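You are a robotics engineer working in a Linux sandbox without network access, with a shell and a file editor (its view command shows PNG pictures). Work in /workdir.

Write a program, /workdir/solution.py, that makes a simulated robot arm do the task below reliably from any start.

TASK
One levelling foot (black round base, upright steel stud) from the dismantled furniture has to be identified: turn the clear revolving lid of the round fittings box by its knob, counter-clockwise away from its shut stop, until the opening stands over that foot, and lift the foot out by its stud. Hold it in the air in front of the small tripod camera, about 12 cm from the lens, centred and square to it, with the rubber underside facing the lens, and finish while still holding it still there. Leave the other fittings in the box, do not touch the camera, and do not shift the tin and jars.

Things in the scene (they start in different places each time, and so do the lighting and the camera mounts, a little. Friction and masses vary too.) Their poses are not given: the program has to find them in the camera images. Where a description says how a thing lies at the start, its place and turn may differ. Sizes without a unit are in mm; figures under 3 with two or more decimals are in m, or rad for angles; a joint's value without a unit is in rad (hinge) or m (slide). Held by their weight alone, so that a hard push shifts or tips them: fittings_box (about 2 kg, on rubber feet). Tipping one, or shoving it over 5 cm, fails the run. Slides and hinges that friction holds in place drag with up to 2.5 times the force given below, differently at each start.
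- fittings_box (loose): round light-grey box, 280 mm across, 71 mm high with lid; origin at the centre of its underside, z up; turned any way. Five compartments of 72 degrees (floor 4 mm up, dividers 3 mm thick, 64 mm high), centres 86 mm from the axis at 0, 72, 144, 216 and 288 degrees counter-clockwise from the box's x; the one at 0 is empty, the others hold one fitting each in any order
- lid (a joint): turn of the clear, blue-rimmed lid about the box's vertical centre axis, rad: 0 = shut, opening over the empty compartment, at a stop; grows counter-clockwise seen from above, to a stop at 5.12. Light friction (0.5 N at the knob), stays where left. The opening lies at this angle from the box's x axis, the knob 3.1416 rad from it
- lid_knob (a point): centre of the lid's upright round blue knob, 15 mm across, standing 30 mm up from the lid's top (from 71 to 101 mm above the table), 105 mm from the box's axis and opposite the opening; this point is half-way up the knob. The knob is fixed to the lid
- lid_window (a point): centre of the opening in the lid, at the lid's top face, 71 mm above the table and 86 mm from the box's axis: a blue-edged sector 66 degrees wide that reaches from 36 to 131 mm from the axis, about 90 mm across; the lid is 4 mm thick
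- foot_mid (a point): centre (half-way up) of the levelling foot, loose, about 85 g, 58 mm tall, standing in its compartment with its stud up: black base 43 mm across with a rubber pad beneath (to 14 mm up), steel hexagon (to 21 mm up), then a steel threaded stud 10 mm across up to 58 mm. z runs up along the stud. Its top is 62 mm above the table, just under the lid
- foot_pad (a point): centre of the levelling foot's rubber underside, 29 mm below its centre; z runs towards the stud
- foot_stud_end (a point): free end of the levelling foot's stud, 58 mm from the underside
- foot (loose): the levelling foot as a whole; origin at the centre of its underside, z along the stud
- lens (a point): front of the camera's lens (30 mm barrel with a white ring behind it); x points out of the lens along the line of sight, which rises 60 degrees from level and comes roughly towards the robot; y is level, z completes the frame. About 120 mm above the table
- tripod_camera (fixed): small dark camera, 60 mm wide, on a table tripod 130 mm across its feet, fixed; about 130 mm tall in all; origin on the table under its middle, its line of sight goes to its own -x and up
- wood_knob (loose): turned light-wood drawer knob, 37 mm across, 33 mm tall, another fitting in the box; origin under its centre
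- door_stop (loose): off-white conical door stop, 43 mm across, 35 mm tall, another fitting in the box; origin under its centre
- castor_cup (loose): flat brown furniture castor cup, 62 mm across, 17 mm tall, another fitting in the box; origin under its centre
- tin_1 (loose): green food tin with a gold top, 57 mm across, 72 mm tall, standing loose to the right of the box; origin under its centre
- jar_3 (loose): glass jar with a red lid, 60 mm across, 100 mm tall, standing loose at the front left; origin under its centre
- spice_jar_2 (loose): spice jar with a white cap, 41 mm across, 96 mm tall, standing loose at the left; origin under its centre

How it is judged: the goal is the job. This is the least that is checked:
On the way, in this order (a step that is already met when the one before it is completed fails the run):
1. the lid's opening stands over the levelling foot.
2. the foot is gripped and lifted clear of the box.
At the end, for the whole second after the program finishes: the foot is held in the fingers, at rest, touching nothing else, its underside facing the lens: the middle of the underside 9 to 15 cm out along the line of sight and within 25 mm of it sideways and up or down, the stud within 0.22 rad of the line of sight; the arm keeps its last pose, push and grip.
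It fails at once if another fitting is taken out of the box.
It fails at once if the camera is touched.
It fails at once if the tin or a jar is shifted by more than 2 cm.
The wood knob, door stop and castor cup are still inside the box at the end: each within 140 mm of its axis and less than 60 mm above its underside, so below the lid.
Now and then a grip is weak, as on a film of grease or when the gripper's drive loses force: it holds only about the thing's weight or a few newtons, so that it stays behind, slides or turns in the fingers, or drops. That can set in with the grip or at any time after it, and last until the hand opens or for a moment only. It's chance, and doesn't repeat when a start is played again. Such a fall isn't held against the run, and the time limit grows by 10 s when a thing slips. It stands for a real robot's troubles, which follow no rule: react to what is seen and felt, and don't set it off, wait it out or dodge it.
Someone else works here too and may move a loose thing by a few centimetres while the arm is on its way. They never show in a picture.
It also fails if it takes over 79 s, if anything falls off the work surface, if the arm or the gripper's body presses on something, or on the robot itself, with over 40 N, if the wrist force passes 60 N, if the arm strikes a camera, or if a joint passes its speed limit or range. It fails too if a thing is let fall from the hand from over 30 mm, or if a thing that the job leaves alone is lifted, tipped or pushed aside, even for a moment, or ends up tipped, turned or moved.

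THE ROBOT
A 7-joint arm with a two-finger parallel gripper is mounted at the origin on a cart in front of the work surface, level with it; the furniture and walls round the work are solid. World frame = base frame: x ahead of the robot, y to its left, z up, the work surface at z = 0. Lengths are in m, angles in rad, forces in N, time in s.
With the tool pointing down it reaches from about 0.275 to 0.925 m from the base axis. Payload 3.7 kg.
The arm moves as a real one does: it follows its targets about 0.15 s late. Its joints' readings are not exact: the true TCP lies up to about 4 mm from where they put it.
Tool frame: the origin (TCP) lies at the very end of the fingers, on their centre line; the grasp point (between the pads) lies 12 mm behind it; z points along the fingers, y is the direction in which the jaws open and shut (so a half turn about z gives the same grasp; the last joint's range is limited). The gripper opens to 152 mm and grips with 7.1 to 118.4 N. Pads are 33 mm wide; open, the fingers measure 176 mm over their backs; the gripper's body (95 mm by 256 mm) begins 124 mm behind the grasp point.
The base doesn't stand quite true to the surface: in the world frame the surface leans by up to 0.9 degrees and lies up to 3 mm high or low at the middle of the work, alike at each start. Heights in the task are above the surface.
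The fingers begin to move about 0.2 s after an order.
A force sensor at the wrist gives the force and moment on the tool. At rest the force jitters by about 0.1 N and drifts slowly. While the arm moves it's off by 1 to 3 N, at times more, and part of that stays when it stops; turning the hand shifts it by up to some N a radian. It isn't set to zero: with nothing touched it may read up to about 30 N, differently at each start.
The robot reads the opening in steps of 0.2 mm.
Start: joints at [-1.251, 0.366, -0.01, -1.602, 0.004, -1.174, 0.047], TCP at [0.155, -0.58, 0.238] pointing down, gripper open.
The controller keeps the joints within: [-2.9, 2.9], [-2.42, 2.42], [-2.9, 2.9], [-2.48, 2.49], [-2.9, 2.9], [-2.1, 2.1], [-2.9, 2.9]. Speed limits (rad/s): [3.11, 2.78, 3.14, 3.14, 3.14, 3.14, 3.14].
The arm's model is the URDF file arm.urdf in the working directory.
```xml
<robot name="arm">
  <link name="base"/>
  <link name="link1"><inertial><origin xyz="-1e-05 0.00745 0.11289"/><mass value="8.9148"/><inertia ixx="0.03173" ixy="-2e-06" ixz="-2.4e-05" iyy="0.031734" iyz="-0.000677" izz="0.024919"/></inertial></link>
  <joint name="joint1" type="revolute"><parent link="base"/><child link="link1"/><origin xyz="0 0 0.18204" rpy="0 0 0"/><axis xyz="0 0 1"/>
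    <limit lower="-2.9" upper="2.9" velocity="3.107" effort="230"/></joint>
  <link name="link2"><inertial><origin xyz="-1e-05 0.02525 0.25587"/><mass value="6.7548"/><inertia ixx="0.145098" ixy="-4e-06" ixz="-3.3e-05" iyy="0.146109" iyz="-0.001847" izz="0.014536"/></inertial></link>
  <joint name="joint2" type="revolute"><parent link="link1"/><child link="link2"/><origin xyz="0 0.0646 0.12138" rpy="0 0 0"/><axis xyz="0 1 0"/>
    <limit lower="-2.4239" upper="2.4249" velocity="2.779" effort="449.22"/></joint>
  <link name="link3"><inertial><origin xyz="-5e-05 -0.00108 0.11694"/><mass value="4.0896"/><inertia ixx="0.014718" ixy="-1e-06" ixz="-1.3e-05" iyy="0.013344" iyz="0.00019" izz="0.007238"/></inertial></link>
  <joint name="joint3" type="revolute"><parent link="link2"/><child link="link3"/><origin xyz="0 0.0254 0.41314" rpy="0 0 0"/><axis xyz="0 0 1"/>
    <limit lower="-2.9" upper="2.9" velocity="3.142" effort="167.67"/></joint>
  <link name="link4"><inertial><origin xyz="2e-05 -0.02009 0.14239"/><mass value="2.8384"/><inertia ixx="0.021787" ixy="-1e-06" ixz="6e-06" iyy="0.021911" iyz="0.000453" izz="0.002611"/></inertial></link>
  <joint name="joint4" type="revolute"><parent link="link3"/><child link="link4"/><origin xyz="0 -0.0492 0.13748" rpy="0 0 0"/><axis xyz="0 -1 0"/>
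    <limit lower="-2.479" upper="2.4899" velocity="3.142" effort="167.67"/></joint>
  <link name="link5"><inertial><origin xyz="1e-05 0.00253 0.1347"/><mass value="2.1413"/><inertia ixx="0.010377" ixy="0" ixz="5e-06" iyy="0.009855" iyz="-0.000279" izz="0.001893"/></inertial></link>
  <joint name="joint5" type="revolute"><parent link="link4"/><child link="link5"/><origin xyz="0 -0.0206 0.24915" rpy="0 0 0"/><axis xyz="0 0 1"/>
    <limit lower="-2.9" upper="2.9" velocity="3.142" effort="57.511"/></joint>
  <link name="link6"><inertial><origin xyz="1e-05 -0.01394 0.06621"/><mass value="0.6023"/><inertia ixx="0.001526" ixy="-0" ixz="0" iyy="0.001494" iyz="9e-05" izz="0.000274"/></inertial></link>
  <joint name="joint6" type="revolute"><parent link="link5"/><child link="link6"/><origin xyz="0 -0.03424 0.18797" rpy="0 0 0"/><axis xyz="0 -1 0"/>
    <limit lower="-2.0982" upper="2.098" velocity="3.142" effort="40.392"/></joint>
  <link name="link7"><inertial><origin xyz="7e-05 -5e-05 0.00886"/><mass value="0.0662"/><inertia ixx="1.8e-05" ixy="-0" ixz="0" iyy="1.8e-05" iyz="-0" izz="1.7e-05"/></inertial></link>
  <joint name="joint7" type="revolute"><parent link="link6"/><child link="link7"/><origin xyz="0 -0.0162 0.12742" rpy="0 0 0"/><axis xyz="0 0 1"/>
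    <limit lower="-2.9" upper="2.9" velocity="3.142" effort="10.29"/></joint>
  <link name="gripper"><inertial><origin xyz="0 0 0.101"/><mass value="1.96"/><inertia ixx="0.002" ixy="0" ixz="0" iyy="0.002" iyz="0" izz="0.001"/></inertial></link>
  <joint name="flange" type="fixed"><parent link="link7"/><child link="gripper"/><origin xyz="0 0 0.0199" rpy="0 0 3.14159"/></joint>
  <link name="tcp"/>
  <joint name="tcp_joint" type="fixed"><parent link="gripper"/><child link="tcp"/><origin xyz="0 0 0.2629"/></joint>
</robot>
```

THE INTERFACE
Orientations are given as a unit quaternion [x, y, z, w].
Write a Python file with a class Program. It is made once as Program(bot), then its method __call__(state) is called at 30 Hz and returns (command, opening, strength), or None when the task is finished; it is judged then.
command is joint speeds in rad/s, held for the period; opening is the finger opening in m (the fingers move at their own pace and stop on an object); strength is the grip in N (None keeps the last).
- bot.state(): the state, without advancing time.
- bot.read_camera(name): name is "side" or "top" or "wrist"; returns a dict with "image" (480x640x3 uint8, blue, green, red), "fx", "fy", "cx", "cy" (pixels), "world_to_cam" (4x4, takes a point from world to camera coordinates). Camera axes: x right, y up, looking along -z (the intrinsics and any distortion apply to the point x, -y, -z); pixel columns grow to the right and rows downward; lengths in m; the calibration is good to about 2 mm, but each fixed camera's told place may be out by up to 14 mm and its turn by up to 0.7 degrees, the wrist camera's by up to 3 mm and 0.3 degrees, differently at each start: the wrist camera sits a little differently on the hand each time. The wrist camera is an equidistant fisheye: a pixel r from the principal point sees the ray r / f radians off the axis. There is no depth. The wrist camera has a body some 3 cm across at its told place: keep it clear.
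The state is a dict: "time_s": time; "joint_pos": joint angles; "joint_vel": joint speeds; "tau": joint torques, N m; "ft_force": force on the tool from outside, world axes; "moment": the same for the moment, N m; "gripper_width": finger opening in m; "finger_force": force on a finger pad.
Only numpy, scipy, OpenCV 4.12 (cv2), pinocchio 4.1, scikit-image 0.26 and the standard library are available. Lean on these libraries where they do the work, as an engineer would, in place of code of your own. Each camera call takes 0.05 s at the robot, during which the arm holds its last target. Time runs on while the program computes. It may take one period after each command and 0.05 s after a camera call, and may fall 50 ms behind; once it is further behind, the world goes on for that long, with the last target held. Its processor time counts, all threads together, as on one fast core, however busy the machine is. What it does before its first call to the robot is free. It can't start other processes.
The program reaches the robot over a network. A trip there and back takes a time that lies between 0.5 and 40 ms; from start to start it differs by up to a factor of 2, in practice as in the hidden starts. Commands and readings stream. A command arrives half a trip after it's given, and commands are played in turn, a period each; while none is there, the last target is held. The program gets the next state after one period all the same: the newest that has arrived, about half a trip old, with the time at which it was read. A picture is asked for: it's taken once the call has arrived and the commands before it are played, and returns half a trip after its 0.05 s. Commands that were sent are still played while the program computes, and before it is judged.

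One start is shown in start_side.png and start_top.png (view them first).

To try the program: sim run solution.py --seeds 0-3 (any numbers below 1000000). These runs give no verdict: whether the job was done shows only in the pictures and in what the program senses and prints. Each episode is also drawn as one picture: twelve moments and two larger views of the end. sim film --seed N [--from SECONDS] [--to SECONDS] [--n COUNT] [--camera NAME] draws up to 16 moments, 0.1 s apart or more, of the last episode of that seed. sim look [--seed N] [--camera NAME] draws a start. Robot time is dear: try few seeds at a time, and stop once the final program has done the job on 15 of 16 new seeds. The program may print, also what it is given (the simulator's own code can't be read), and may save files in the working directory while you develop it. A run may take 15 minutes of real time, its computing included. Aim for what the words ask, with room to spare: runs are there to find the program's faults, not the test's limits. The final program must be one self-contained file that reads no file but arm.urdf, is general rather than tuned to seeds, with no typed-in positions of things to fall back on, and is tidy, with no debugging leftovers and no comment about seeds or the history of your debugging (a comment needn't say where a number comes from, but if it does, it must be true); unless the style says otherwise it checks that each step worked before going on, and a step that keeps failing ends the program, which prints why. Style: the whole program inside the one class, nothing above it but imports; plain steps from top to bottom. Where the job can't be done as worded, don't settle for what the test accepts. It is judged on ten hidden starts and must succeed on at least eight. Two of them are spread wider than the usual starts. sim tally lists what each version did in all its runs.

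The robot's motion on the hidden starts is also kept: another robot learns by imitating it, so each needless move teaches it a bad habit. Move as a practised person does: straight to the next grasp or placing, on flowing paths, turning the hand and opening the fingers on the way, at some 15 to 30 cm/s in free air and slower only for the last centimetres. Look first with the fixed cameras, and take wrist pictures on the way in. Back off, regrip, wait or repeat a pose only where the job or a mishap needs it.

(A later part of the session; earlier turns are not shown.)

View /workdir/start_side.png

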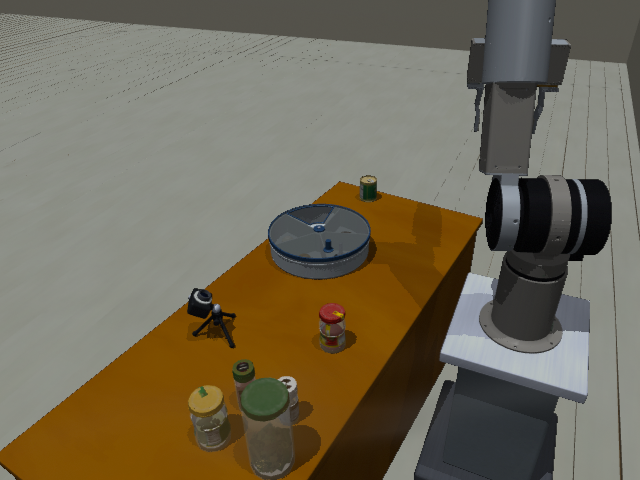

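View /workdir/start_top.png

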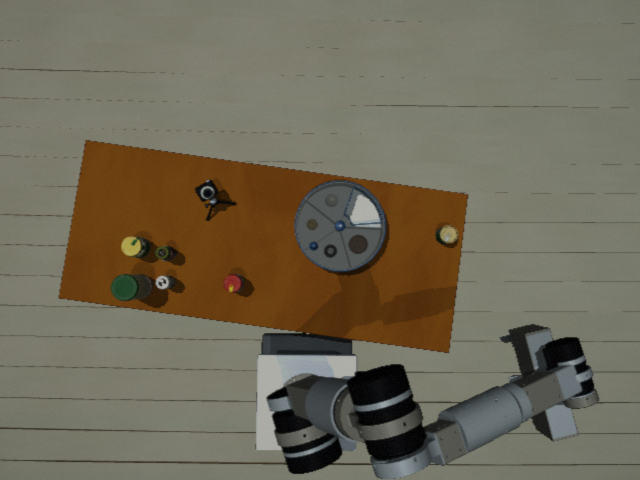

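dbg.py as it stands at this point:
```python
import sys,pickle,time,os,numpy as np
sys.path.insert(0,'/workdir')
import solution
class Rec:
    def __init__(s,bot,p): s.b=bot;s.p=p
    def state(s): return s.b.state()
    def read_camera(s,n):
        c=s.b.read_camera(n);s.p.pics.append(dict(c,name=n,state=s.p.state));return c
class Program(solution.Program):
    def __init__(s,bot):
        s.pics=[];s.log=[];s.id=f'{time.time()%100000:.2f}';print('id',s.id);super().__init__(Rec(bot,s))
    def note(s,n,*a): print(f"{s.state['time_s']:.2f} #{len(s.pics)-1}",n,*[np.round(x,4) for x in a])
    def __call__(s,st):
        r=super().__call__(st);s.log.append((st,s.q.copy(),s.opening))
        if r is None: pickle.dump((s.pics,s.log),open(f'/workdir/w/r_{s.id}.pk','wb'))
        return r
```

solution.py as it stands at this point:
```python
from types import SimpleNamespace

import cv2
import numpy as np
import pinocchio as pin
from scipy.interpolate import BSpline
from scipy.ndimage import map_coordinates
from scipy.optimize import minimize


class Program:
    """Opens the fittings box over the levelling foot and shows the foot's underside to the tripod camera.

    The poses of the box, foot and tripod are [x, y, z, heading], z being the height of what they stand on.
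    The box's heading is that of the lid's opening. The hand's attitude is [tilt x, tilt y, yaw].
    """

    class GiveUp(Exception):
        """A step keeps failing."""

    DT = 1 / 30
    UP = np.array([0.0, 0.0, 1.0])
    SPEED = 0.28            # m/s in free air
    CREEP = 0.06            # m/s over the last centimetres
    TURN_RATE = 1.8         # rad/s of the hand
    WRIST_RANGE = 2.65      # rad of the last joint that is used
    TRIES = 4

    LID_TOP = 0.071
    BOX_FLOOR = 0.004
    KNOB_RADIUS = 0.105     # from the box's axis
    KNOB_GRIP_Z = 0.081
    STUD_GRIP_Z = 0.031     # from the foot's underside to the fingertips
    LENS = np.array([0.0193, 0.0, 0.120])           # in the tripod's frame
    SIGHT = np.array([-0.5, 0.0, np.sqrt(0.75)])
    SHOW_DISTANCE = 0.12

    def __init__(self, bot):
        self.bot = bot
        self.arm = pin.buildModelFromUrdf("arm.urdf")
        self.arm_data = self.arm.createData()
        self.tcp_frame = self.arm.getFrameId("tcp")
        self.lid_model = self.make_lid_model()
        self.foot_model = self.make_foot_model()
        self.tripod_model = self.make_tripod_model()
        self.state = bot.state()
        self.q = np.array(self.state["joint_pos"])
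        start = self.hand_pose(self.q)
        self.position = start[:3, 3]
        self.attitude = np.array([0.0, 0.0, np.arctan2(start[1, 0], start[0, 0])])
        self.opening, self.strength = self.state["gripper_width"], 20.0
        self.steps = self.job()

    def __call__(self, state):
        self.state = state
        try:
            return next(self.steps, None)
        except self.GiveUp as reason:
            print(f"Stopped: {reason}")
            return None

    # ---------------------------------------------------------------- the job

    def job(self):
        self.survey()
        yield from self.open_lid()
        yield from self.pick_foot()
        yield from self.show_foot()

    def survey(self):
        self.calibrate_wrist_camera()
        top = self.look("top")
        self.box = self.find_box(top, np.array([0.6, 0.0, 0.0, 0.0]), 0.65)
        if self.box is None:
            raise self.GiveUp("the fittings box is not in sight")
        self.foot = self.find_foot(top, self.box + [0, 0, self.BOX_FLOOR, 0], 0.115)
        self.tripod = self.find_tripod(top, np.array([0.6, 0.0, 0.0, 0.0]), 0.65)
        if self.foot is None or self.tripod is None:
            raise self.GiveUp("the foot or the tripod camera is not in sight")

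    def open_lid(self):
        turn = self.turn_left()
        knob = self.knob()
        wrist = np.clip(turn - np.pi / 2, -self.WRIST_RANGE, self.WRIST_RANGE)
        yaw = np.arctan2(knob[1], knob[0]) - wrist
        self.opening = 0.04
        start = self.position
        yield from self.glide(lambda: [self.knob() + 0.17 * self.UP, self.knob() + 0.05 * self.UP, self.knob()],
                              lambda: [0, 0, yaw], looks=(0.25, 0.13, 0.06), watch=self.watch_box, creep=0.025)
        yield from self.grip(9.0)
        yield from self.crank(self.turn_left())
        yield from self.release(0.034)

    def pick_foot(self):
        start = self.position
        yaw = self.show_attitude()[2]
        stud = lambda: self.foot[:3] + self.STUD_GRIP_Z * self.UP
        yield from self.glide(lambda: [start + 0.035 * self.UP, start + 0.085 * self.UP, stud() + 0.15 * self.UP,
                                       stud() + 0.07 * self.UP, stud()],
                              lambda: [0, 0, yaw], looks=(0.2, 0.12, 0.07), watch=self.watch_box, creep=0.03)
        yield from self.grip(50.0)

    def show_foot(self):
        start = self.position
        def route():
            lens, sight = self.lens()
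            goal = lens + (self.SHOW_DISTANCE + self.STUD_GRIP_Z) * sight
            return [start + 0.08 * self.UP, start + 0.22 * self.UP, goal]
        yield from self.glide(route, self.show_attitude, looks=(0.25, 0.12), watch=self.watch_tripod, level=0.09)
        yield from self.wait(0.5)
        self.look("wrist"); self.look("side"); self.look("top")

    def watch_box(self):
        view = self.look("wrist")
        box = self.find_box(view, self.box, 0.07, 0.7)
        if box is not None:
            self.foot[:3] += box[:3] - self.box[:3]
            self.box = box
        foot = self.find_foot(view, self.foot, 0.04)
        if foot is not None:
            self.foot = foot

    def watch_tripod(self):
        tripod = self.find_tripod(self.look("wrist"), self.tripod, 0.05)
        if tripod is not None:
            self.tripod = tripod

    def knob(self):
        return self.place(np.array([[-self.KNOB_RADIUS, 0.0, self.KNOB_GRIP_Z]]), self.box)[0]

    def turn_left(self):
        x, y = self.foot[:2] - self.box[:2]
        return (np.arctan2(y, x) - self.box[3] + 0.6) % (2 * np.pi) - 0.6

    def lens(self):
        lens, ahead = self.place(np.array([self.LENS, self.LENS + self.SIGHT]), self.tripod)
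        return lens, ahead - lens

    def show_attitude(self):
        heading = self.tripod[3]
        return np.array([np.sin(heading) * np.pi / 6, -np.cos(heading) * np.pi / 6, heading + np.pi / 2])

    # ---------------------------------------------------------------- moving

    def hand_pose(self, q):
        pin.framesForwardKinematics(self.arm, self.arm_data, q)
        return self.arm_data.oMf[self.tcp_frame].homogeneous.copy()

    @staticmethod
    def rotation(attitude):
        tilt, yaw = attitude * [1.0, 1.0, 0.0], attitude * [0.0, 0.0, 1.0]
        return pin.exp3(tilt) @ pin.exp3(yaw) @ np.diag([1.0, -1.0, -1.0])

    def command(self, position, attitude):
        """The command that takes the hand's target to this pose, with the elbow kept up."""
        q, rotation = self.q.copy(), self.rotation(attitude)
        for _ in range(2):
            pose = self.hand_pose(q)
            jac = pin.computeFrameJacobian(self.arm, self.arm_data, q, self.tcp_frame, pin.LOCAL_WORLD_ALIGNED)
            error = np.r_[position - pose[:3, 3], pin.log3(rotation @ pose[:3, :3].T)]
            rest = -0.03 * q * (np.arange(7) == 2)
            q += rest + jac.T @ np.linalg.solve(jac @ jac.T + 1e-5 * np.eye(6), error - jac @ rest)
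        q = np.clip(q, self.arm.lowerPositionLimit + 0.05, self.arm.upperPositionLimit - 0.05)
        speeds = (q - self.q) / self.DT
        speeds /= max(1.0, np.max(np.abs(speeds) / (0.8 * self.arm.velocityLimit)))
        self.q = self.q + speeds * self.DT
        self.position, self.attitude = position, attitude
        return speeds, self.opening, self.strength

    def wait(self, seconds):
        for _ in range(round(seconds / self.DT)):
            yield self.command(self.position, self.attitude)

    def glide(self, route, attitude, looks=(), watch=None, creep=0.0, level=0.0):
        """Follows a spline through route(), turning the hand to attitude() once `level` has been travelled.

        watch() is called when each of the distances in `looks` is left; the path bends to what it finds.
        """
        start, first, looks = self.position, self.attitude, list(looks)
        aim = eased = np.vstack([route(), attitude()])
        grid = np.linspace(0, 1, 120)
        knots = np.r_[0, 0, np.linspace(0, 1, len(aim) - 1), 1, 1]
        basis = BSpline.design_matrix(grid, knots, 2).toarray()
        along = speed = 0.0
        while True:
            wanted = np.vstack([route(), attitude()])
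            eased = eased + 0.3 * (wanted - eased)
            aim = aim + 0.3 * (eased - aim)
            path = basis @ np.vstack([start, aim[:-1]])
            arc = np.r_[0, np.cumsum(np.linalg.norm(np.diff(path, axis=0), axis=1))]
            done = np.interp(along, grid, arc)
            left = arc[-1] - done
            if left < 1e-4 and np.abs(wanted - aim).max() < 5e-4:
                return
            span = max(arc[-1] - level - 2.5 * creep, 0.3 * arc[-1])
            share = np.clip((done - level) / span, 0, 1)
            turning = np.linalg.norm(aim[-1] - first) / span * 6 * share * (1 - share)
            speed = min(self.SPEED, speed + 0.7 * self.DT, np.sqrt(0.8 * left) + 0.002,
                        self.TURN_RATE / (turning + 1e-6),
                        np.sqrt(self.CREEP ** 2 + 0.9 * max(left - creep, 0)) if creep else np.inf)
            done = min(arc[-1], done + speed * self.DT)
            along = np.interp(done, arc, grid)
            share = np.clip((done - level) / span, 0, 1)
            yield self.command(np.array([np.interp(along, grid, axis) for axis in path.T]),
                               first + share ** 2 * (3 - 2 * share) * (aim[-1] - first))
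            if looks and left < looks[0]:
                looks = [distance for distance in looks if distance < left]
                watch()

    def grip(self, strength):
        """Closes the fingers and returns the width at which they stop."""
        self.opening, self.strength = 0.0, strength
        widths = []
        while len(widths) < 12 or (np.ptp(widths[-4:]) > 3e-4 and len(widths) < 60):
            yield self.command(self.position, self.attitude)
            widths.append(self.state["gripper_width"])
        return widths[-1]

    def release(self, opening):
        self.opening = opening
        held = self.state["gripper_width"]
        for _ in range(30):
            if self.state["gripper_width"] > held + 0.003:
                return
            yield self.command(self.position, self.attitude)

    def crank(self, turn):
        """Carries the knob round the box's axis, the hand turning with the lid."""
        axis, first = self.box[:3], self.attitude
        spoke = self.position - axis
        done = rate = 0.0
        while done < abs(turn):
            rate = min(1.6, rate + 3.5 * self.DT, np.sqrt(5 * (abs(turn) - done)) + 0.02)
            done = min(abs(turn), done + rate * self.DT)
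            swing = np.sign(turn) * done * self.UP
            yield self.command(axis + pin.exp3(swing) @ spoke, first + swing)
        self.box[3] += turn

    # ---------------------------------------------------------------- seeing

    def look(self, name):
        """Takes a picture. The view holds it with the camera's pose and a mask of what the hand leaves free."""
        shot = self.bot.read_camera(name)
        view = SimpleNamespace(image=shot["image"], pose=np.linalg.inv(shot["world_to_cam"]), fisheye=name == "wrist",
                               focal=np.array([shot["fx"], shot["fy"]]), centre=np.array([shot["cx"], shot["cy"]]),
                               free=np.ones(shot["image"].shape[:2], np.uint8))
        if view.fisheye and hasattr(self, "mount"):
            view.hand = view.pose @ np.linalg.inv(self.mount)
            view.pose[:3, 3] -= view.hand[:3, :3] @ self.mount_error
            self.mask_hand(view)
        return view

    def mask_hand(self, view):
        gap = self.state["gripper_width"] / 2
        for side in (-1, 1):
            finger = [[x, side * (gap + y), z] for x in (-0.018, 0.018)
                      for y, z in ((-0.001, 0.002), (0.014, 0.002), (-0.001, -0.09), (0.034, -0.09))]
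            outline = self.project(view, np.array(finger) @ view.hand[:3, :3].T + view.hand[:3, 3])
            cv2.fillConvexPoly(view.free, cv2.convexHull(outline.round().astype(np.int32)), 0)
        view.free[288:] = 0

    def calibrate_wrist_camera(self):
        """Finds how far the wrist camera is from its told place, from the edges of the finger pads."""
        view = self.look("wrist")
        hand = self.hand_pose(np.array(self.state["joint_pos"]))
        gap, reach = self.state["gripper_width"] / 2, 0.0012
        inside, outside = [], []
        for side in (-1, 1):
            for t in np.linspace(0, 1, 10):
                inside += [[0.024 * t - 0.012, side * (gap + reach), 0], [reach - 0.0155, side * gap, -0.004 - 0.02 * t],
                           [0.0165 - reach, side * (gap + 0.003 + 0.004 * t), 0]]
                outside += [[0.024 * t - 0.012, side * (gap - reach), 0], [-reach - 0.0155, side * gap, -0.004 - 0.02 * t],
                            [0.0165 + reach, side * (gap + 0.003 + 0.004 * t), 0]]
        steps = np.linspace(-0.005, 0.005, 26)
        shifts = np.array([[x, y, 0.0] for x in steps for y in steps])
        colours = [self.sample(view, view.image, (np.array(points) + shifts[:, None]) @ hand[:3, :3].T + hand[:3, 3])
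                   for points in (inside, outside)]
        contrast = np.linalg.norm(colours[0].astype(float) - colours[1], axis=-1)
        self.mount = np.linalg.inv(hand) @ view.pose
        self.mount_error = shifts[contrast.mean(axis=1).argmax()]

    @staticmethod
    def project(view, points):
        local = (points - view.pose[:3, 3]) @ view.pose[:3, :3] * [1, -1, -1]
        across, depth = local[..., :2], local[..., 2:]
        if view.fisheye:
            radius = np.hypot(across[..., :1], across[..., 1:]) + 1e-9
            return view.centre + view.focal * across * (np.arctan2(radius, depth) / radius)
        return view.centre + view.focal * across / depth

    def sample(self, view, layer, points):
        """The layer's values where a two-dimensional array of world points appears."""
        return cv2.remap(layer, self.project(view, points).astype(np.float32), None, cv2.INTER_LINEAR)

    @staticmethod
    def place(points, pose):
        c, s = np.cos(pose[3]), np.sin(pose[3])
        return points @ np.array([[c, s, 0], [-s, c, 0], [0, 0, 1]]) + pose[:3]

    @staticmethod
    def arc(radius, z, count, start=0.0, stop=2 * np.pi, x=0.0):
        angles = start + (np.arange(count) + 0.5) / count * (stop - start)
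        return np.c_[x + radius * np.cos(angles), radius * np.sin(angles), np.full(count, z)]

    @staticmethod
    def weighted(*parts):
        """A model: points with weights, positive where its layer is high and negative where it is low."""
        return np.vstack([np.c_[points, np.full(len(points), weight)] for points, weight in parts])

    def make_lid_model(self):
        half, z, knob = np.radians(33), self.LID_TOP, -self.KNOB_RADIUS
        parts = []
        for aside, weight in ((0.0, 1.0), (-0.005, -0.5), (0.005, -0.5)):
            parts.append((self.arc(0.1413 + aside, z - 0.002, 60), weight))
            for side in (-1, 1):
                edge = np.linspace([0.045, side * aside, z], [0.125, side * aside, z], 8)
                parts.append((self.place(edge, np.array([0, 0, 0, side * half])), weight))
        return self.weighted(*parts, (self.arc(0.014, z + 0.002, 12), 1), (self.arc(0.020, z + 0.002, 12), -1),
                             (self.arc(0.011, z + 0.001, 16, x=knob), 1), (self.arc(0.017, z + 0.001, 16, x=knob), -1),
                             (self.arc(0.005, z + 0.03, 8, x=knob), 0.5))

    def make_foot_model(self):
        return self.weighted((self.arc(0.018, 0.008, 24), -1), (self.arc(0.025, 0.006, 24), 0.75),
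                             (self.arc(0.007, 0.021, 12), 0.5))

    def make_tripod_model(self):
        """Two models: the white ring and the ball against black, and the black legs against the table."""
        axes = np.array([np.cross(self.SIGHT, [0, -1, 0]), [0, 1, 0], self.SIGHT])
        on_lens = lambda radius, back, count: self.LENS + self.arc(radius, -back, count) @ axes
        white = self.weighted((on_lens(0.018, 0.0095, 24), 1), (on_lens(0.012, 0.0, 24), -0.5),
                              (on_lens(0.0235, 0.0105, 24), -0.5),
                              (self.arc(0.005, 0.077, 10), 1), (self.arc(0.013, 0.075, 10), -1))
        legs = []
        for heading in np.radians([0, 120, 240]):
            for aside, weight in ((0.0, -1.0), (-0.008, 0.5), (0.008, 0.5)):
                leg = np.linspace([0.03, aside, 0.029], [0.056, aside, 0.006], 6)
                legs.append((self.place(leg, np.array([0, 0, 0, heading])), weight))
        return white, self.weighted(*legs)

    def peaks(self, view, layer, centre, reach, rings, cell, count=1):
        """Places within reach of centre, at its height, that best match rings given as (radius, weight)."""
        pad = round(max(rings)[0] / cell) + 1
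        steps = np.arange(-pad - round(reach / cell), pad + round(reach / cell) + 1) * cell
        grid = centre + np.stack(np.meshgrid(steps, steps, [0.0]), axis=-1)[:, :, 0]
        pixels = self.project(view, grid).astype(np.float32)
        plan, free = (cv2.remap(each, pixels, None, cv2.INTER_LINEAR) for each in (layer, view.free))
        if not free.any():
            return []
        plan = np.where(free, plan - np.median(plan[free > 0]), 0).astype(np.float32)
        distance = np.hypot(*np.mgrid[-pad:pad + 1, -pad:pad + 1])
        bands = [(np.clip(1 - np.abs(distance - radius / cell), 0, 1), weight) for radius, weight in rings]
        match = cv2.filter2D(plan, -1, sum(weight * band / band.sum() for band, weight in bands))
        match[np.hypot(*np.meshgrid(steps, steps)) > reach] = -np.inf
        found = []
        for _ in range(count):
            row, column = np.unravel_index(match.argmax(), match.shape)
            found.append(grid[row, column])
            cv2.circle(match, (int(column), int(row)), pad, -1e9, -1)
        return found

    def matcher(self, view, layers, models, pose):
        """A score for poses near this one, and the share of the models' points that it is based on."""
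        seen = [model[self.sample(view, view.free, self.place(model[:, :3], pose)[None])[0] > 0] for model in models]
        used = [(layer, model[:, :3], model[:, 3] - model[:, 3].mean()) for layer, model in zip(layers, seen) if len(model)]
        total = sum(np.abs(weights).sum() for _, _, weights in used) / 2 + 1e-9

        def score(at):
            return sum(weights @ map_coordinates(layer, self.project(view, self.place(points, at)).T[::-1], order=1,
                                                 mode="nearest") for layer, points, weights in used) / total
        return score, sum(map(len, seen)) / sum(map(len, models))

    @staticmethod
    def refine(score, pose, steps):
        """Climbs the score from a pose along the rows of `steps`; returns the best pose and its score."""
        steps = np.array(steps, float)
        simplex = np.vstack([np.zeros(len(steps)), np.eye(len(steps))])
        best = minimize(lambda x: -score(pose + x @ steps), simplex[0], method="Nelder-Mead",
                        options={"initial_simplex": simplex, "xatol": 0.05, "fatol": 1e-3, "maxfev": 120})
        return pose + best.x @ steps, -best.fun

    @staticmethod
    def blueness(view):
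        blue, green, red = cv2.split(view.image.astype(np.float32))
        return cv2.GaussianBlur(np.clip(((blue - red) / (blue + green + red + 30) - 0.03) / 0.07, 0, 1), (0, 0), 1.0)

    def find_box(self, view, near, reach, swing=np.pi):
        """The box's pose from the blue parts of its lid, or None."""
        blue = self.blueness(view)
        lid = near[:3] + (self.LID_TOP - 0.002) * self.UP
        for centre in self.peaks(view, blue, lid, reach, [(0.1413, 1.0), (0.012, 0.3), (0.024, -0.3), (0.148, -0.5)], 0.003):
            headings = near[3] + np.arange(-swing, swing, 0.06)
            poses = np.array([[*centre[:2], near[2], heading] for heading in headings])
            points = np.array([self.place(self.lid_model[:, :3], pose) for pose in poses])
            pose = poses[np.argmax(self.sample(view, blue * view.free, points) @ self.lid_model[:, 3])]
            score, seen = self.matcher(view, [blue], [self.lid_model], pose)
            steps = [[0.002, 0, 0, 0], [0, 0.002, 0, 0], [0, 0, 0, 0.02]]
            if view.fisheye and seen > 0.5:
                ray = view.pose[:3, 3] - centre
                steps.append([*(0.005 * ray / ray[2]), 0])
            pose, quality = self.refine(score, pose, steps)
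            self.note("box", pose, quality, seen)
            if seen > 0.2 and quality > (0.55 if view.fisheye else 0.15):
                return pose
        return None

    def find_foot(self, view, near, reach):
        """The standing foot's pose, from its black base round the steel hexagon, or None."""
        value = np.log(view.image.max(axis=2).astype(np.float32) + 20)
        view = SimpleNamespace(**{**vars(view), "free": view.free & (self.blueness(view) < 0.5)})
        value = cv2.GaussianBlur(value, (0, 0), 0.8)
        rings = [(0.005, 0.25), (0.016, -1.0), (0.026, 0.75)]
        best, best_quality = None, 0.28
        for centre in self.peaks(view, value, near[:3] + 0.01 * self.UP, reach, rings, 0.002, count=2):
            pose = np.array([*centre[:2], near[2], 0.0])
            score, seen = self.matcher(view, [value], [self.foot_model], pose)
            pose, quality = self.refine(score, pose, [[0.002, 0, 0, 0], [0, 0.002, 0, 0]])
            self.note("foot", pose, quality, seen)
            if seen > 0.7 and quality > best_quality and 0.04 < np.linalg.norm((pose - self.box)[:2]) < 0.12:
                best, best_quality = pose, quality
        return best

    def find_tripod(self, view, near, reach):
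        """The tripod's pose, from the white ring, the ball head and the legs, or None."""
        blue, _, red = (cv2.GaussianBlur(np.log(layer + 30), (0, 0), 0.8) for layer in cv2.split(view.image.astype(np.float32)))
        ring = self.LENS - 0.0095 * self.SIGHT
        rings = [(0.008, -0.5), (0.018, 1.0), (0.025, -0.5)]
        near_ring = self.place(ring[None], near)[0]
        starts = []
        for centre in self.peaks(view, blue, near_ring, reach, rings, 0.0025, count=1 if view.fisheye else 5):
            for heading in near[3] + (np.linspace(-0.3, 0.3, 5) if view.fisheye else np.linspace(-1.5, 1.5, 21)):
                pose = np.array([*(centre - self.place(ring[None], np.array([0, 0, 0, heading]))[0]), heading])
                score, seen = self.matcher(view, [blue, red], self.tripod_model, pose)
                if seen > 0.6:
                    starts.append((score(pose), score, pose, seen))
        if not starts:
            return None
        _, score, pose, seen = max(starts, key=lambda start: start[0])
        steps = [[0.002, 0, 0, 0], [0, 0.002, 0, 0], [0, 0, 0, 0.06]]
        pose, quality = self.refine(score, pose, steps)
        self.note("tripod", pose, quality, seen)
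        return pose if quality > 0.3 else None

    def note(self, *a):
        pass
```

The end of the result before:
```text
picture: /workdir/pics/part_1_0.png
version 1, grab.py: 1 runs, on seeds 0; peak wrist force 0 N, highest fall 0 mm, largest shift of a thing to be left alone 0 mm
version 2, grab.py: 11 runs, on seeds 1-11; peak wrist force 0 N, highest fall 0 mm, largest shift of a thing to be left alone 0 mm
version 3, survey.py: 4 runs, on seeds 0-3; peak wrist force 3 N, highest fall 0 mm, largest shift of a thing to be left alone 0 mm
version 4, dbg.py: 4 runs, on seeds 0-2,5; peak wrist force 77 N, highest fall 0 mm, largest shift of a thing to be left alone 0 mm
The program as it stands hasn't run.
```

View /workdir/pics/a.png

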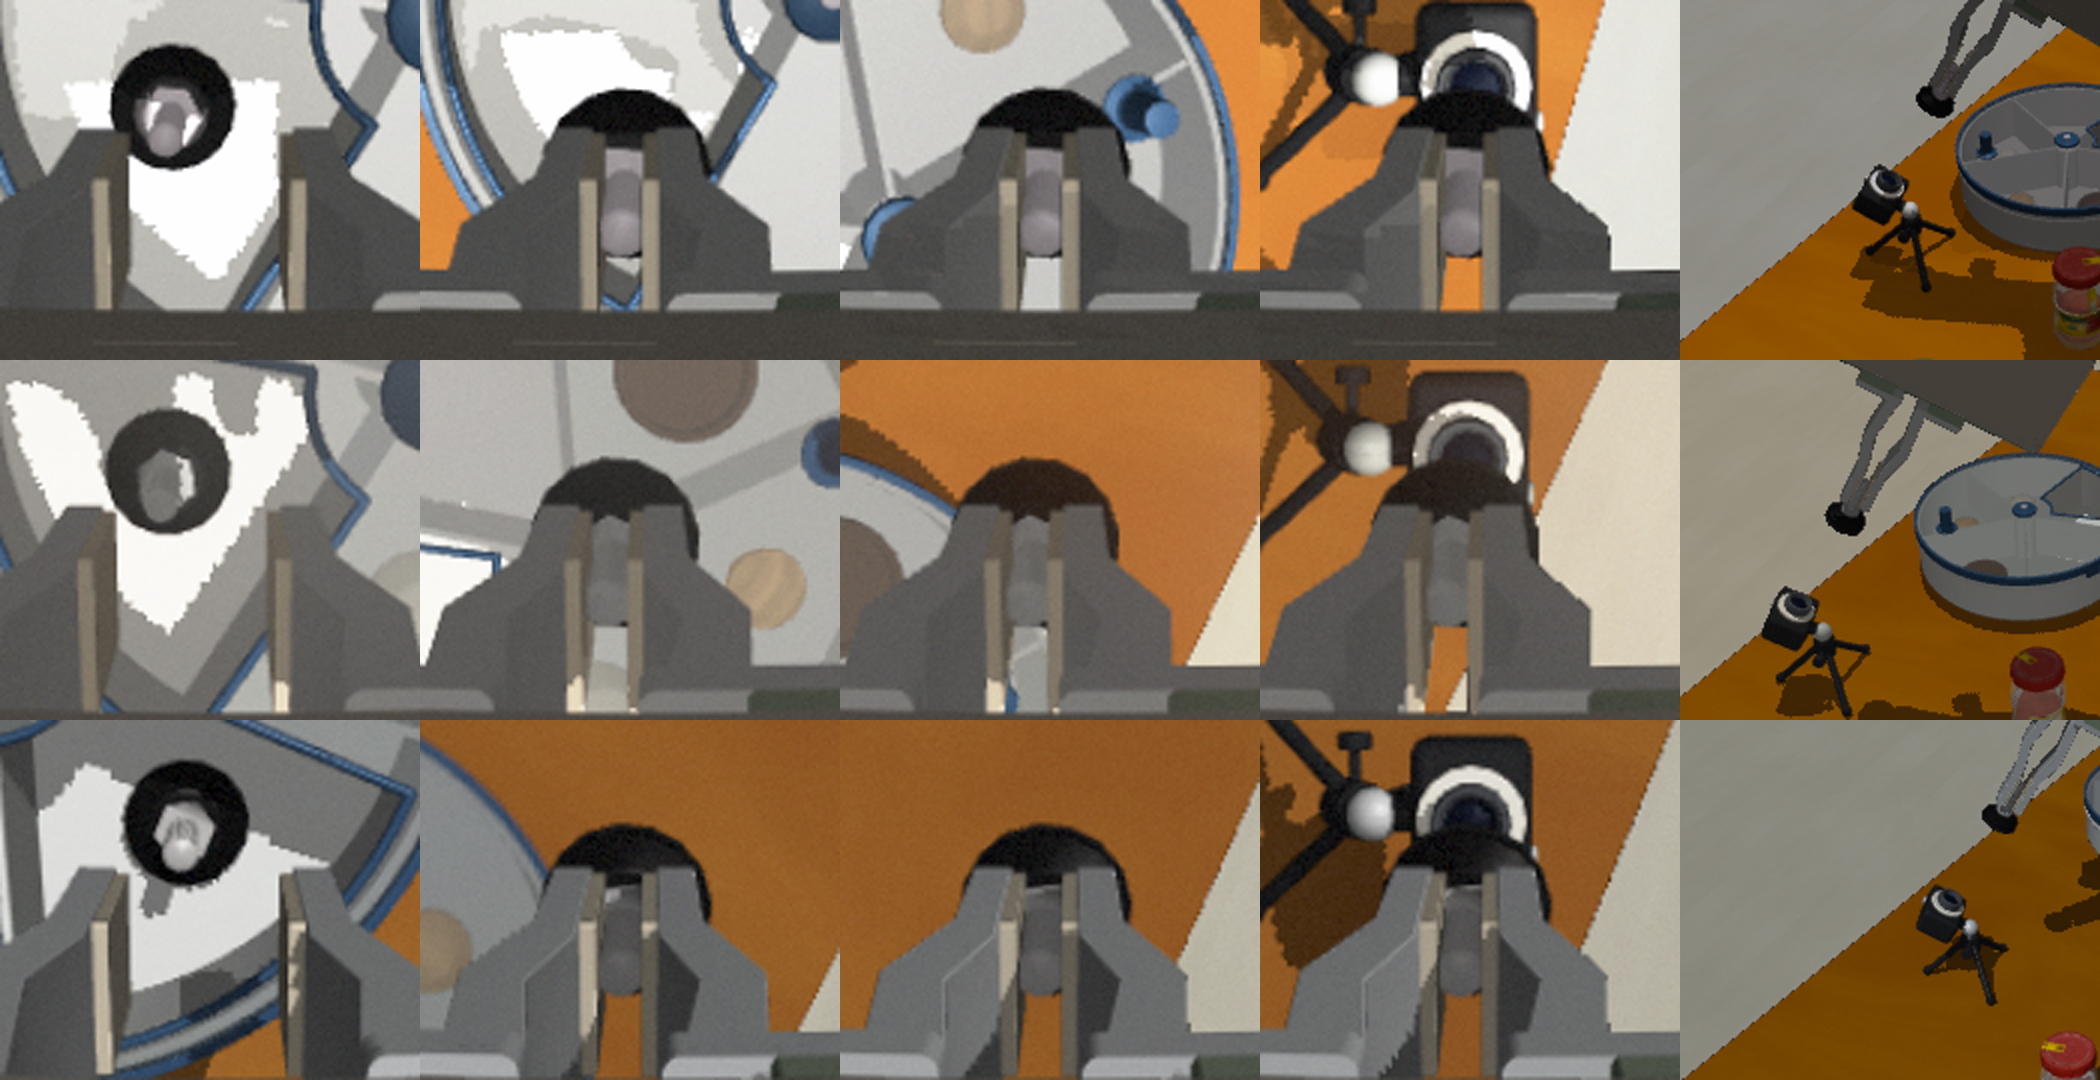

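```bash
cd /workdir; python3 - <<'E'
s=open('solution.py').read()
a=s.index("    # ---------------------------------------------------------------- the job");b=s.index("    # ---------------------------------------------------------------- moving")
s=s[:a]+'''    # ---------------------------------------------------------------- the job

    def job(self):
        self.calibrate_wrist_camera()
        self.survey()
        for _ in range(self.TRIES):
            if not self.foot_uncovered():
                yield from self.open_lid()
            if not (yield from self.take_foot()):
                continue
            if (yield from self.show_foot()):
                print("Done: the foot is held still in front of the lens.")
                return
            yield from self.find_lost_foot()
        raise self.GiveUp("the foot could not be taken and held")

    def survey(self):
        """Finds the box, the foot and the tripod from above."""
        top = self.look("top")
        self.box = self.find_box(top, self.WORKSPACE, self.WORKSPACE_REACH)
        if self.box is None:
            raise self.GiveUp("the fittings box is not in sight")
        self.foot = self.find_foot(top, self.box + [0, 0, self.BOX_FLOOR, 0], 0.115)
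        self.tripod = self.find_tripod(top, self.WORKSPACE, self.WORKSPACE_REACH)
        if self.foot is None or self.tripod is None:
            raise self.GiveUp("the foot or the tripod camera is not in sight")

    def open_lid(self):
        """Turns the opening over the foot. The jaws enclose the knob without squeezing it, so that they
        push it along its arc and cannot lift or drag the box."""
        strokes = 1 if self.plan_stroke(self.turn_left()) else 2
        lead, lag = self.plan_stroke(self.turn_left() / strokes)
        self.opening = self.KNOB_OPENING
        for _ in range(self.TRIES):
            if (yield from self.glide(self.route_down_to(self.knob), lambda: [0, 0, self.box[3] + lead],
                                      self.watch_box, looks=(0.22, 0.11, 0.035), creep=0.025)):
                break
        else:
            raise self.GiveUp("the knob could not be reached")
        for remaining in range(strokes, 0, -1):
            turn = self.turn_left() / remaining
            if remaining < strokes:
                lead, lag = self.plan_stroke(turn)
                yield from self.crank(0.0, self.box[3] + lead)
            self.opening = self.KNOB_CAGE
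            yield from self.wait(0.2)
            yield from self.crank(turn, self.box[3] + turn + lag)
            self.opening = self.STUD_OPENING
            yield from self.wait(0.15)

    def plan_stroke(self, turn):
        """The hand's yaw relative to the lid before and after a turn, or None if the wrist cannot make it.
        The jaws face roughly along the knob's arc, and the wrist turns as little as it can."""
        skews = np.linspace(-self.KNOB_SKEW, self.KNOB_SKEW, 31)
        halves, before, after = np.meshgrid(np.arange(-5, 6) * np.pi, skews, skews)
        first = self.wrist_angle(self.knob(), self.box[3] + halves + before)
        last = self.wrist_angle(self.knob(turn), self.box[3] + turn + halves + after)
        shown = self.wrist_angle(self.tripod, self.show_attitude()[2])
        cost = abs(first - self.q[6]) + abs(last - first) + abs(shown - last) + 2.5 * (before ** 2 + after ** 2)
        cost[np.maximum(abs(first), abs(last)) > self.WRIST_RANGE] = np.inf
        best = cost.argmin()
        if np.isinf(cost.flat[best]):
            return None
        return (halves + before).flat[best], (halves + after).flat[best]

    def take_foot(self):
        """Grips the standing foot by its stud; returns whether it is firmly in the fingers."""
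        stud = lambda: self.foot[:3] + self.STUD_GRIP_Z * self.UP
        wrist = self.wrist_angle(stud(), (self.attitude[2] + 2 * self.show_attitude()[2]) / 3)
        yaw = self.wrist_angle(stud(), np.clip(wrist, -self.WRIST_RANGE, self.WRIST_RANGE))
        self.opening = self.STUD_OPENING
        if not (yield from self.glide(self.route_down_to(stud), lambda: [0, 0, yaw], self.watch_foot,
                                      looks=(0.16, 0.06), creep=0.03)):
            return False
        for _ in range(2):
            yield from self.grip()
            self.note("grip", self.state["gripper_width"], self.state["finger_force"])
            if self.holding():
                return True
            self.opening = self.STUD_OPENING
            yield from self.wait(0.4)
        return False

    def show_foot(self):
        """Lifts the foot out and carries it to the lens; returns whether it is held still there."""
        start = self.position

        def route():
            lens, sight = self.lens()
            goal = lens + (self.SHOW_DISTANCE + self.STUD_GRIP_Z) * sight
            return [start + 0.08 * self.UP, [*start[:2], goal[2] - 0.02], goal]

        self.look("wrist")
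        if not (yield from self.glide(route, self.show_attitude, self.watch_tripod, looks=(0.25, 0.12), level=0.09,
                                      keep=self.holding)):
            return False
        yield from self.wait(0.3)
        self.look("wrist"); self.look("side")
        yield from self.wait(0.3)
        self.look("wrist"); self.look("top")
        return self.holding()

    def find_lost_foot(self):
        self.note("lost", self.state["gripper_width"], self.state["finger_force"], self.position)
        self.look("wrist")
        yield from self.wait(1.0)
        self.look("wrist"); self.look("side"); self.look("top")
        if self.state["gripper_width"] > 0.005 or self.position[2] > 0.2:
            raise self.GiveUp("lost")

    def watch_box(self, last):
        """Updates the box and foot from a wrist picture. The last one before touching must show the box."""
        view = self.look("wrist")
        box = self.find_box(view, self.box, 0.07, 0.7)
        if box is not None:
            self.foot[:3] += box[:3] - self.box[:3]
            self.box = box
        foot = self.find_foot(view, self.foot, 0.045)
        self.foot_seen = foot is not None
        if self.foot_seen:
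            self.foot = foot
        return box is not None or not last

    def watch_foot(self, last):
        self.watch_box(last)
        self.note("left", self.turn_left(), self.foot_uncovered())
        return self.foot_uncovered() and (self.foot_seen or not last)

    def watch_tripod(self, last):
        tripod = self.find_tripod(self.look("wrist"), self.tripod, 0.05)
        if tripod is not None:
            self.tripod = tripod
        return True

    def holding(self):
        return 0.006 < self.state["gripper_width"] < 0.013 and self.state["finger_force"] > 0.5 * self.STUD_GRIP

    def knob(self, turn=0.0):
        return self.place(np.array([-self.KNOB_RADIUS, 0.0, self.KNOB_GRIP_Z]), self.box + [0, 0, 0, turn])

    def turn_left(self):
        """How far the lid has to turn to bring its opening over the foot."""
        x, y = self.foot[:2] - self.box[:2]
        return (np.arctan2(y, x) - self.box[3] + 0.6) % (2 * np.pi) - 0.6

    def foot_uncovered(self):
        return abs(self.turn_left()) < 0.1

    def lens(self):
        lens, ahead = self.place(np.array([self.LENS, self.LENS + self.SIGHT]), self.tripod)
        return lens, ahead - lens

    def show_attitude(self):
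        """Fingers down the line of sight, one jaw under the stud so that the foot's weight cannot turn it."""
        heading = self.tripod[3]
        return np.array([np.sin(heading) * np.pi / 6, -np.cos(heading) * np.pi / 6, heading + np.pi / 2])

'''+s[b:]
a=s.index("    def glide(");b=s.index("    # ---------------------------------------------------------------- seeing")
s=s[:a]+'''    @staticmethod
    def wrist_angle(position, yaw):
        """About where the last joint stands with the hand pointing down; likewise the yaw for a joint angle."""
        return np.arctan2(position[1], position[0]) + 0.06 - yaw

    def route_down_to(self, goal):
        """A route that rises clear of the lid's knob if need be and comes straight down on goal()."""
        start, clear = self.position, self.box[2] + 0.11
        high = max(start[2], clear + min(0.07, 0.01 + 0.35 * np.linalg.norm((goal() - start)[:2])))
        rise = [[*start[:2], clear], [*start[:2], high]] if start[2] < clear else []
        return lambda: rise + [[*goal()[:2], high], [*goal()[:2], clear], goal()]

    def glide(self, route, attitude, watch=None, looks=(), creep=0.0, level=0.0, keep=None):
        """Follows a spline through route(), turning the hand to attitude() once `level` has been travelled.

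        watch() is called when each of the distances in `looks` is left, and the path bends to what it finds.
        Returns False after stopping short: on a bump, if watch() or keep() fails, or if the goal jumps late.
        """
        start, first, looks = self.position, self.attitude, list(looks)
        aim = eased = wanted = np.vstack([route(), attitude()])
        grid = np.linspace(0, 1, 120)
        basis = BSpline.design_matrix(grid, np.r_[0, 0, np.linspace(0, 1, len(aim) - 1), 1, 1], 2).toarray()
        force, along, speed, going = self.state["ft_force"], 0.0, 0.0, True
        while going or speed > 0:
            if self.bumped(force):
                yield from self.recoil(force)
                return False
            going = going and (keep is None or keep())
            eased = eased + 0.3 * (wanted - eased)
            aim = aim + 0.3 * (eased - aim)
            path = basis @ np.vstack([start, aim[:-1]])
            arc = np.r_[0, np.cumsum(np.linalg.norm(np.diff(path, axis=0), axis=1))]
            done = np.interp(along, grid, arc)
            left = arc[-1] - done
            if going and left < 1e-4 and np.abs(wanted - aim).max() < 5e-4:
                return True
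            span = max(arc[-1] - level - 2.5 * creep, 0.3 * arc[-1], 1e-6)
            share = np.clip((done - level) / span, 0, 1)
            turning = np.linalg.norm(aim[-1] - first) / span * 6 * max(share * (1 - share), 0.01)
            speed = min(self.SPEED, max(0.0, speed + (0.7 if going else -1.5) * self.DT),
                        np.sqrt(0.8 * left) + 0.002, self.TURN_RATE / (turning + 1e-6),
                        np.sqrt(self.CREEP ** 2 + 0.9 * max(left - creep, 0)) if creep else np.inf)
            done = min(arc[-1], done + speed * self.DT)
            along = np.interp(done, arc, grid)
            share = np.clip((done - level) / span, 0, 1)
            yield self.command(np.array([np.interp(along, grid, axis) for axis in path.T]),
                               first + share ** 2 * (3 - 2 * share) * (aim[-1] - first))
            if going and looks and left < looks[0]:
                looks = [distance for distance in looks if distance < left]
                going = watch(not looks)
                found = np.vstack([route(), attitude()])
                going = going and np.linalg.norm(found[-2] - wanted[-2]) < 0.3 * left
                wanted = found if going else wanted
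        return False

    def bumped(self, force):
        return np.linalg.norm(self.state["ft_force"] - force) > self.BUMP

    def recoil(self, force):
        """Takes the load off after a bump: the target goes back to where the hand is, and a little further."""
        self.note("BUMP", self.state["ft_force"] - force, self.position)
        push = self.state["ft_force"] - force
        back = self.hand_pose(np.array(self.state["joint_pos"]))[:3, 3] + 0.008 * push / np.linalg.norm(push)
        for _ in range(8):
            yield self.command(back, self.attitude)

    def grip(self):
        """Closes the fingers on the stud and waits until they have stopped."""
        self.opening, self.strength = 0.0, self.STUD_GRIP
        widths = []
        while len(widths) < 11 or (np.ptp(widths[-3:]) > 3e-4 and len(widths) < 60):
            yield self.command(self.position, self.attitude)
            widths.append(self.state["gripper_width"])

    def crank(self, turn, yaw):
        """Carries the knob round the box's axis while the hand turns to `yaw`. Stops early if the lid resists."""
        spoke, first, force = self.position - self.box[:3], self.attitude, self.state["ft_force"]
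        total = max(abs(turn), abs(yaw - first[2]))
        done = rate = 0.0
        while done < total and not self.bumped(force):
            rate = min(self.TURN_RATE, rate + 3.5 * self.DT, np.sqrt(5 * (total - done)) + 0.02)
            done = min(total, done + rate * self.DT)
            yield self.command(self.box[:3] + pin.exp3(done / total * turn * self.UP) @ spoke,
                               first + done / total * (yaw - first[2]) * self.UP)
        self.box[3] += done / total * turn
        if self.bumped(force):
            yield from self.recoil(force)

'''+s[b:]
s=s.replace('''    WRIST_RANGE = 2.65      # rad of the last joint that is used
    TRIES = 4
''','''    WRIST_RANGE = 2.78      # rad of the last joint that is used
    BUMP = 15.0             # N of unexpected force that stops a move
    TRIES = 6
    WORKSPACE, WORKSPACE_REACH = np.array([0.6, 0.0, 0.0, 0.0]), 0.65   # the disc searched from above
''').replace('''    STUD_GRIP_Z = 0.031 ''','''    KNOB_OPENING, KNOB_CAGE = 0.038, 0.018
    KNOB_SKEW = 0.75        # rad that the jaws may face away from the knob's arc
    STUD_OPENING, STUD_GRIP = 0.032, 50.0
    STUD_GRIP_Z = 0.030 ''')
open('solution.py','w').write(s)
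E
sed -i 's/    def note(s,n,\*a): print/    def note(s,n,*a):\n        if n=="foot" and (a[1]<.28 or a[2]<.7): return\n        print/; s/^import solution/import solution\nnp.set_printoptions(suppress=True)/' dbg.py
sim run dbg.py --seeds 0,5,10,3
```

```text
seed 0: stopped at 7.74 s: the program stopped with an error, or used up its computing time (7.74 s, 0.11 s of it while the program computed)
  peaks (forces smoothed over 0.04 s; joint_speed as a share of its limit): {'wrist_N': 3.21, 'joint_speed': 0.64}
  printed:
    Traceback (most recent call last):
    numpy._core._exceptions._UFuncOutputCastingError: Cannot cast ufunc 'multiply' output from dtype('float64') to dtype('bool') with casting rule 'same_kind'
    
    During handling of the above exception, another exception occurred:
    
    Traceback (most recent call last):
      File "/workdir/dbg.py", line 17, in __call__
        r=super().__call__(st);s.log.append((st,s.q.copy(),s.opening))
      File "/workdir/solution.py", line 62, in __call__
        return next(self.steps, None)
      File "/workdir/solution.py", line 75, in job
        if not (yield from self.take_foot()):
                ^^^^^^^^^^^^^^^^^^^^^^^^^^^
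      File "/workdir/solution.py", line 138, in take_foot
        if not (yield from self.glide(self.route_down_to(stud), lambda: [0, 0, yaw], self.watch_foot,
                ^^^^^^^^^^^^^^^^^^^^^^^^^^^^^^^^^^^^^^^^^^^^^^^^^^^^^^^^^^^^^^^^^^^^^^^^^^^^^^^^^^^^^
      File "/workdir/solution.py", line 304, in glide
        going = watch(not looks)
      File "/workdir/solution.py", line 192, in watch_foot
        self.note("left", self.turn_left(), self.foot_uncovered())
        ~~~~~~~~~^^^^^^^^^^^^^^^^^^^^^^^^^^^^^^^^^^^^^^^^^^^^^^^^^
      File "/workdir/dbg.py", line 15, in note
        print(f"{s.state['time_s']:.2f} #{len(s.pics)-1}",n,*[np.round(x,4) for x in a])
                                                              ~~~~~~~~^^^^^
    numpy._core._exceptions._UFuncOutputCastingError: Cannot cast ufunc 'multiply' output from dtype('float64') to dtype('bool') with casting rule 'same_kind'
    id 17267.53
    0.00 #1 box [ 0.5147 -0.194   0.     -2.6978] 0.3193 1.0
    0.00 #1 foot [ 0.5578 -0.119   0.004   0.    ] 0.4293 1.0
    0.00 #1 tripod [0.5939 0.2989 0.     0.6116] 0.5536 1.0
    2.27 #2 box [ 0.5086 -0.1964  0.0021 -2.681 ] 0.858 0.5274
    2.69 #3 box [ 0.5099 -0.1976  0.0026 -2.6797] 0.9084 0.8425
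    3.11 #4 box [ 0.5103 -0.1981  0.0024 -2.6797] 0.9398 0.8014
    3.11 #4 foot [ 0.5516 -0.1222  0.0064  0.    ] 0.6077 1.0
    7.69 #5 box [ 0.5093 -0.1958  0.0026  1.0686] 0.9161 0.5925
    7.69 #5 foot [ 0.5499 -0.1203  0.0066  0.    ] 1.7914 1.0
seed 5: stopped at 11.62 s: the program stopped with an error, or used up its computing time (11.62 s, 0.12 s of it while the program computed)
  peaks (forces smoothed over 0.04 s; joint_speed as a share of its limit): {'wrist_N': 3.99, 'joint_speed': 0.59}
  printed:
    Traceback (most recent call last):
    numpy._core._exceptions._UFuncOutputCastingError: Cannot cast ufunc 'multiply' output from dtype('float64') to dtype('bool') with casting rule 'same_kind'
    
    During handling of the above exception, another exception occurred:
    
    Traceback (most recent call last):
      File "/workdir/dbg.py", line 17, in __call__
        r=super().__call__(st);s.log.append((st,s.q.copy(),s.opening))
      File "/workdir/solution.py", line 62, in __call__
        return next(self.steps, None)
      File "/workdir/solution.py", line 75, in job
        if not (yield from self.take_foot()):
                ^^^^^^^^^^^^^^^^^^^^^^^^^^^
      File "/workdir/solution.py", line 138, in take_foot
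        if not (yield from self.glide(self.route_down_to(stud), lambda: [0, 0, yaw], self.watch_foot,
                ^^^^^^^^^^^^^^^^^^^^^^^^^^^^^^^^^^^^^^^^^^^^^^^^^^^^^^^^^^^^^^^^^^^^^^^^^^^^^^^^^^^^^
      File "/workdir/solution.py", line 304, in glide
        going = watch(not looks)
      File "/workdir/solution.py", line 192, in watch_foot
        self.note("left", self.turn_left(), self.foot_uncovered())
        ~~~~~~~~~^^^^^^^^^^^^^^^^^^^^^^^^^^^^^^^^^^^^^^^^^^^^^^^^^
      File "/workdir/dbg.py", line 15, in note
        print(f"{s.state['time_s']:.2f} #{len(s.pics)-1}",n,*[np.round(x,4) for x in a])
                                                              ~~~~~~~~^^^^^
    numpy._core._exceptions._UFuncOutputCastingError: Cannot cast ufunc 'multiply' output from dtype('float64') to dtype('bool') with casting rule 'same_kind'
    id 17267.53
    0.00 #1 box [ 0.5116  0.0059  0.     -1.0858] 0.2937 1.0
    0.00 #1 foot [ 0.444  -0.0462  0.004   0.    ] 0.5263 1.0
    0.00 #1 tripod [0.6227 0.2104 0.     0.2169] 0.5736 1.0
    2.68 #2 box [ 0.5112  0.0051  0.0003 -1.067 ] 0.8126 0.8322
    2.68 #2 foot [ 0.4442 -0.0488  0.0043  0.    ] 0.8192 1.0
    3.13 #3 box [ 0.5127  0.0042  0.0007 -1.0701] 0.8785 0.8527
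    3.13 #3 foot [ 0.4461 -0.0483  0.0047  0.    ] 0.8202 1.0
    3.55 #4 box [ 0.5133  0.0042  0.0011 -1.0699] 0.9357 0.7911
    3.55 #4 foot [ 0.447  -0.0477  0.0051  0.    ] 0.7236 1.0
    11.57 #5 box [0.5126 0.0038 0.0003 3.7577] 0.9213 0.6507
seed 10: stopped at 7.88 s: the program stopped with an error, or used up its computing time (7.88 s, 0.11 s of it while the program computed)
  peaks (forces smoothed over 0.04 s; joint_speed as a share of its limit): {'wrist_N': 3.4, 'joint_speed': 0.56}
  printed:
    Traceback (most recent call last):
    numpy._core._exceptions._UFuncOutputCastingError: Cannot cast ufunc 'multiply' output from dtype('float64') to dtype('bool') with casting rule 'same_kind'
    
    During handling of the above exception, another exception occurred:
    
    Traceback (most recent call last):
      File "/workdir/dbg.py", line 17, in __call__
        r=super().__call__(st);s.log.append((st,s.q.copy(),s.opening))
      File "/workdir/solution.py", line 62, in __call__
        return next(self.steps, None)
      File "/workdir/solution.py", line 75, in job
        if not (yield from self.take_foot()):
                ^^^^^^^^^^^^^^^^^^^^^^^^^^^
      File "/workdir/solution.py", line 138, in take_foot
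        if not (yield from self.glide(self.route_down_to(stud), lambda: [0, 0, yaw], self.watch_foot,
                ^^^^^^^^^^^^^^^^^^^^^^^^^^^^^^^^^^^^^^^^^^^^^^^^^^^^^^^^^^^^^^^^^^^^^^^^^^^^^^^^^^^^^
      File "/workdir/solution.py", line 304, in glide
        going = watch(not looks)
      File "/workdir/solution.py", line 192, in watch_foot
        self.note("left", self.turn_left(), self.foot_uncovered())
        ~~~~~~~~~^^^^^^^^^^^^^^^^^^^^^^^^^^^^^^^^^^^^^^^^^^^^^^^^^
      File "/workdir/dbg.py", line 15, in note
        print(f"{s.state['time_s']:.2f} #{len(s.pics)-1}",n,*[np.round(x,4) for x in a])
                                                              ~~~~~~~~^^^^^
    numpy._core._exceptions._UFuncOutputCastingError: Cannot cast ufunc 'multiply' output from dtype('float64') to dtype('bool') with casting rule 'same_kind'
    id 17267.53
    0.00 #1 box [ 0.5599 -0.1701  0.     -2.1622] 0.2682 1.0
    0.00 #1 foot [ 0.5623 -0.0863  0.004   0.    ] 0.4139 1.0
    0.00 #1 tripod [0.6731 0.1502 0.     0.2316] 0.4766 1.0
    2.48 #2 box [ 0.5608 -0.1808  0.002  -2.1463] 0.8517 0.6096
    2.89 #3 box [ 0.5621 -0.1821  0.0017 -2.1444] 0.8739 0.839
    2.89 #3 foot [ 0.5637 -0.0996  0.0057  0.    ] 0.6933 0.85
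    3.31 #4 box [ 0.5627 -0.1828  0.0016 -2.1482] 0.9326 0.7979
    3.31 #4 foot [ 0.5642 -0.0998  0.0056  0.    ] 0.7092 1.0
    7.83 #5 box [ 0.5612 -0.1819  0.0007  1.5463] 0.8934 0.5925
    7.83 #5 foot [ 0.5627 -0.0991  0.0047  0.    ] 1.5055 1.0
seed 3: stopped at 7.06 s: the program stopped with an error, or used up its computing time (7.06 s, 0.08 s of it while the program computed)
  peaks (forces smoothed over 0.04 s; joint_speed as a share of its limit): {'wrist_N': 5.81, 'joint_speed': 0.51}
  printed:
    Traceback (most recent call last):
    numpy._core._exceptions._UFuncOutputCastingError: Cannot cast ufunc 'multiply' output from dtype('float64') to dtype('bool') with casting rule 'same_kind'
    
    During handling of the above exception, another exception occurred:
    
    Traceback (most recent call last):
      File "/workdir/dbg.py", line 17, in __call__
        r=super().__call__(st);s.log.append((st,s.q.copy(),s.opening))
      File "/workdir/solution.py", line 62, in __call__
        return next(self.steps, None)
      File "/workdir/solution.py", line 75, in job
        if not (yield from self.take_foot()):
                ^^^^^^^^^^^^^^^^^^^^^^^^^^^
      File "/workdir/solution.py", line 138, in take_foot
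        if not (yield from self.glide(self.route_down_to(stud), lambda: [0, 0, yaw], self.watch_foot,
                ^^^^^^^^^^^^^^^^^^^^^^^^^^^^^^^^^^^^^^^^^^^^^^^^^^^^^^^^^^^^^^^^^^^^^^^^^^^^^^^^^^^^^
      File "/workdir/solution.py", line 304, in glide
        going = watch(not looks)
      File "/workdir/solution.py", line 192, in watch_foot
        self.note("left", self.turn_left(), self.foot_uncovered())
        ~~~~~~~~~^^^^^^^^^^^^^^^^^^^^^^^^^^^^^^^^^^^^^^^^^^^^^^^^^
      File "/workdir/dbg.py", line 15, in note
        print(f"{s.state['time_s']:.2f} #{len(s.pics)-1}",n,*[np.round(x,4) for x in a])
                                                              ~~~~~~~~^^^^^
    numpy._core._exceptions._UFuncOutputCastingError: Cannot cast ufunc 'multiply' output from dtype('float64') to dtype('bool') with casting rule 'same_kind'
    id 17267.53
    0.00 #1 box [ 0.5014 -0.1955  0.      0.2563] 0.3033 1.0
    0.00 #1 foot [ 0.4427 -0.2596  0.004   0.    ] 0.3767 1.0
    0.00 #1 tripod [0.5782 0.3    0.     0.3801] 0.5272 1.0
    1.58 #2 box [ 0.5104 -0.1355  0.     -0.4437] 0.0 0.0
    2.00 #3 box [ 0.4998 -0.1789  0.      0.2528] 0.9196 0.2055
    2.00 #3 foot [ 0.4418 -0.2424  0.004   0.    ] 0.487 0.7
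    2.42 #4 box [ 0.5003 -0.1797  0.      0.2571] 0.9498 0.3562
    7.00 #5 box [ 0.5004 -0.1809  0.0036  3.9932] 0.9283 0.6678
seed 0 drawn, picture: /workdir/pics/film_24_0.png
seed 3 drawn, picture: /workdir/pics/film_24_3.png
seed 5 drawn, picture: /workdir/pics/film_24_5.png
seed 10 drawn, picture: /workdir/pics/film_24_10.png
4 run
```

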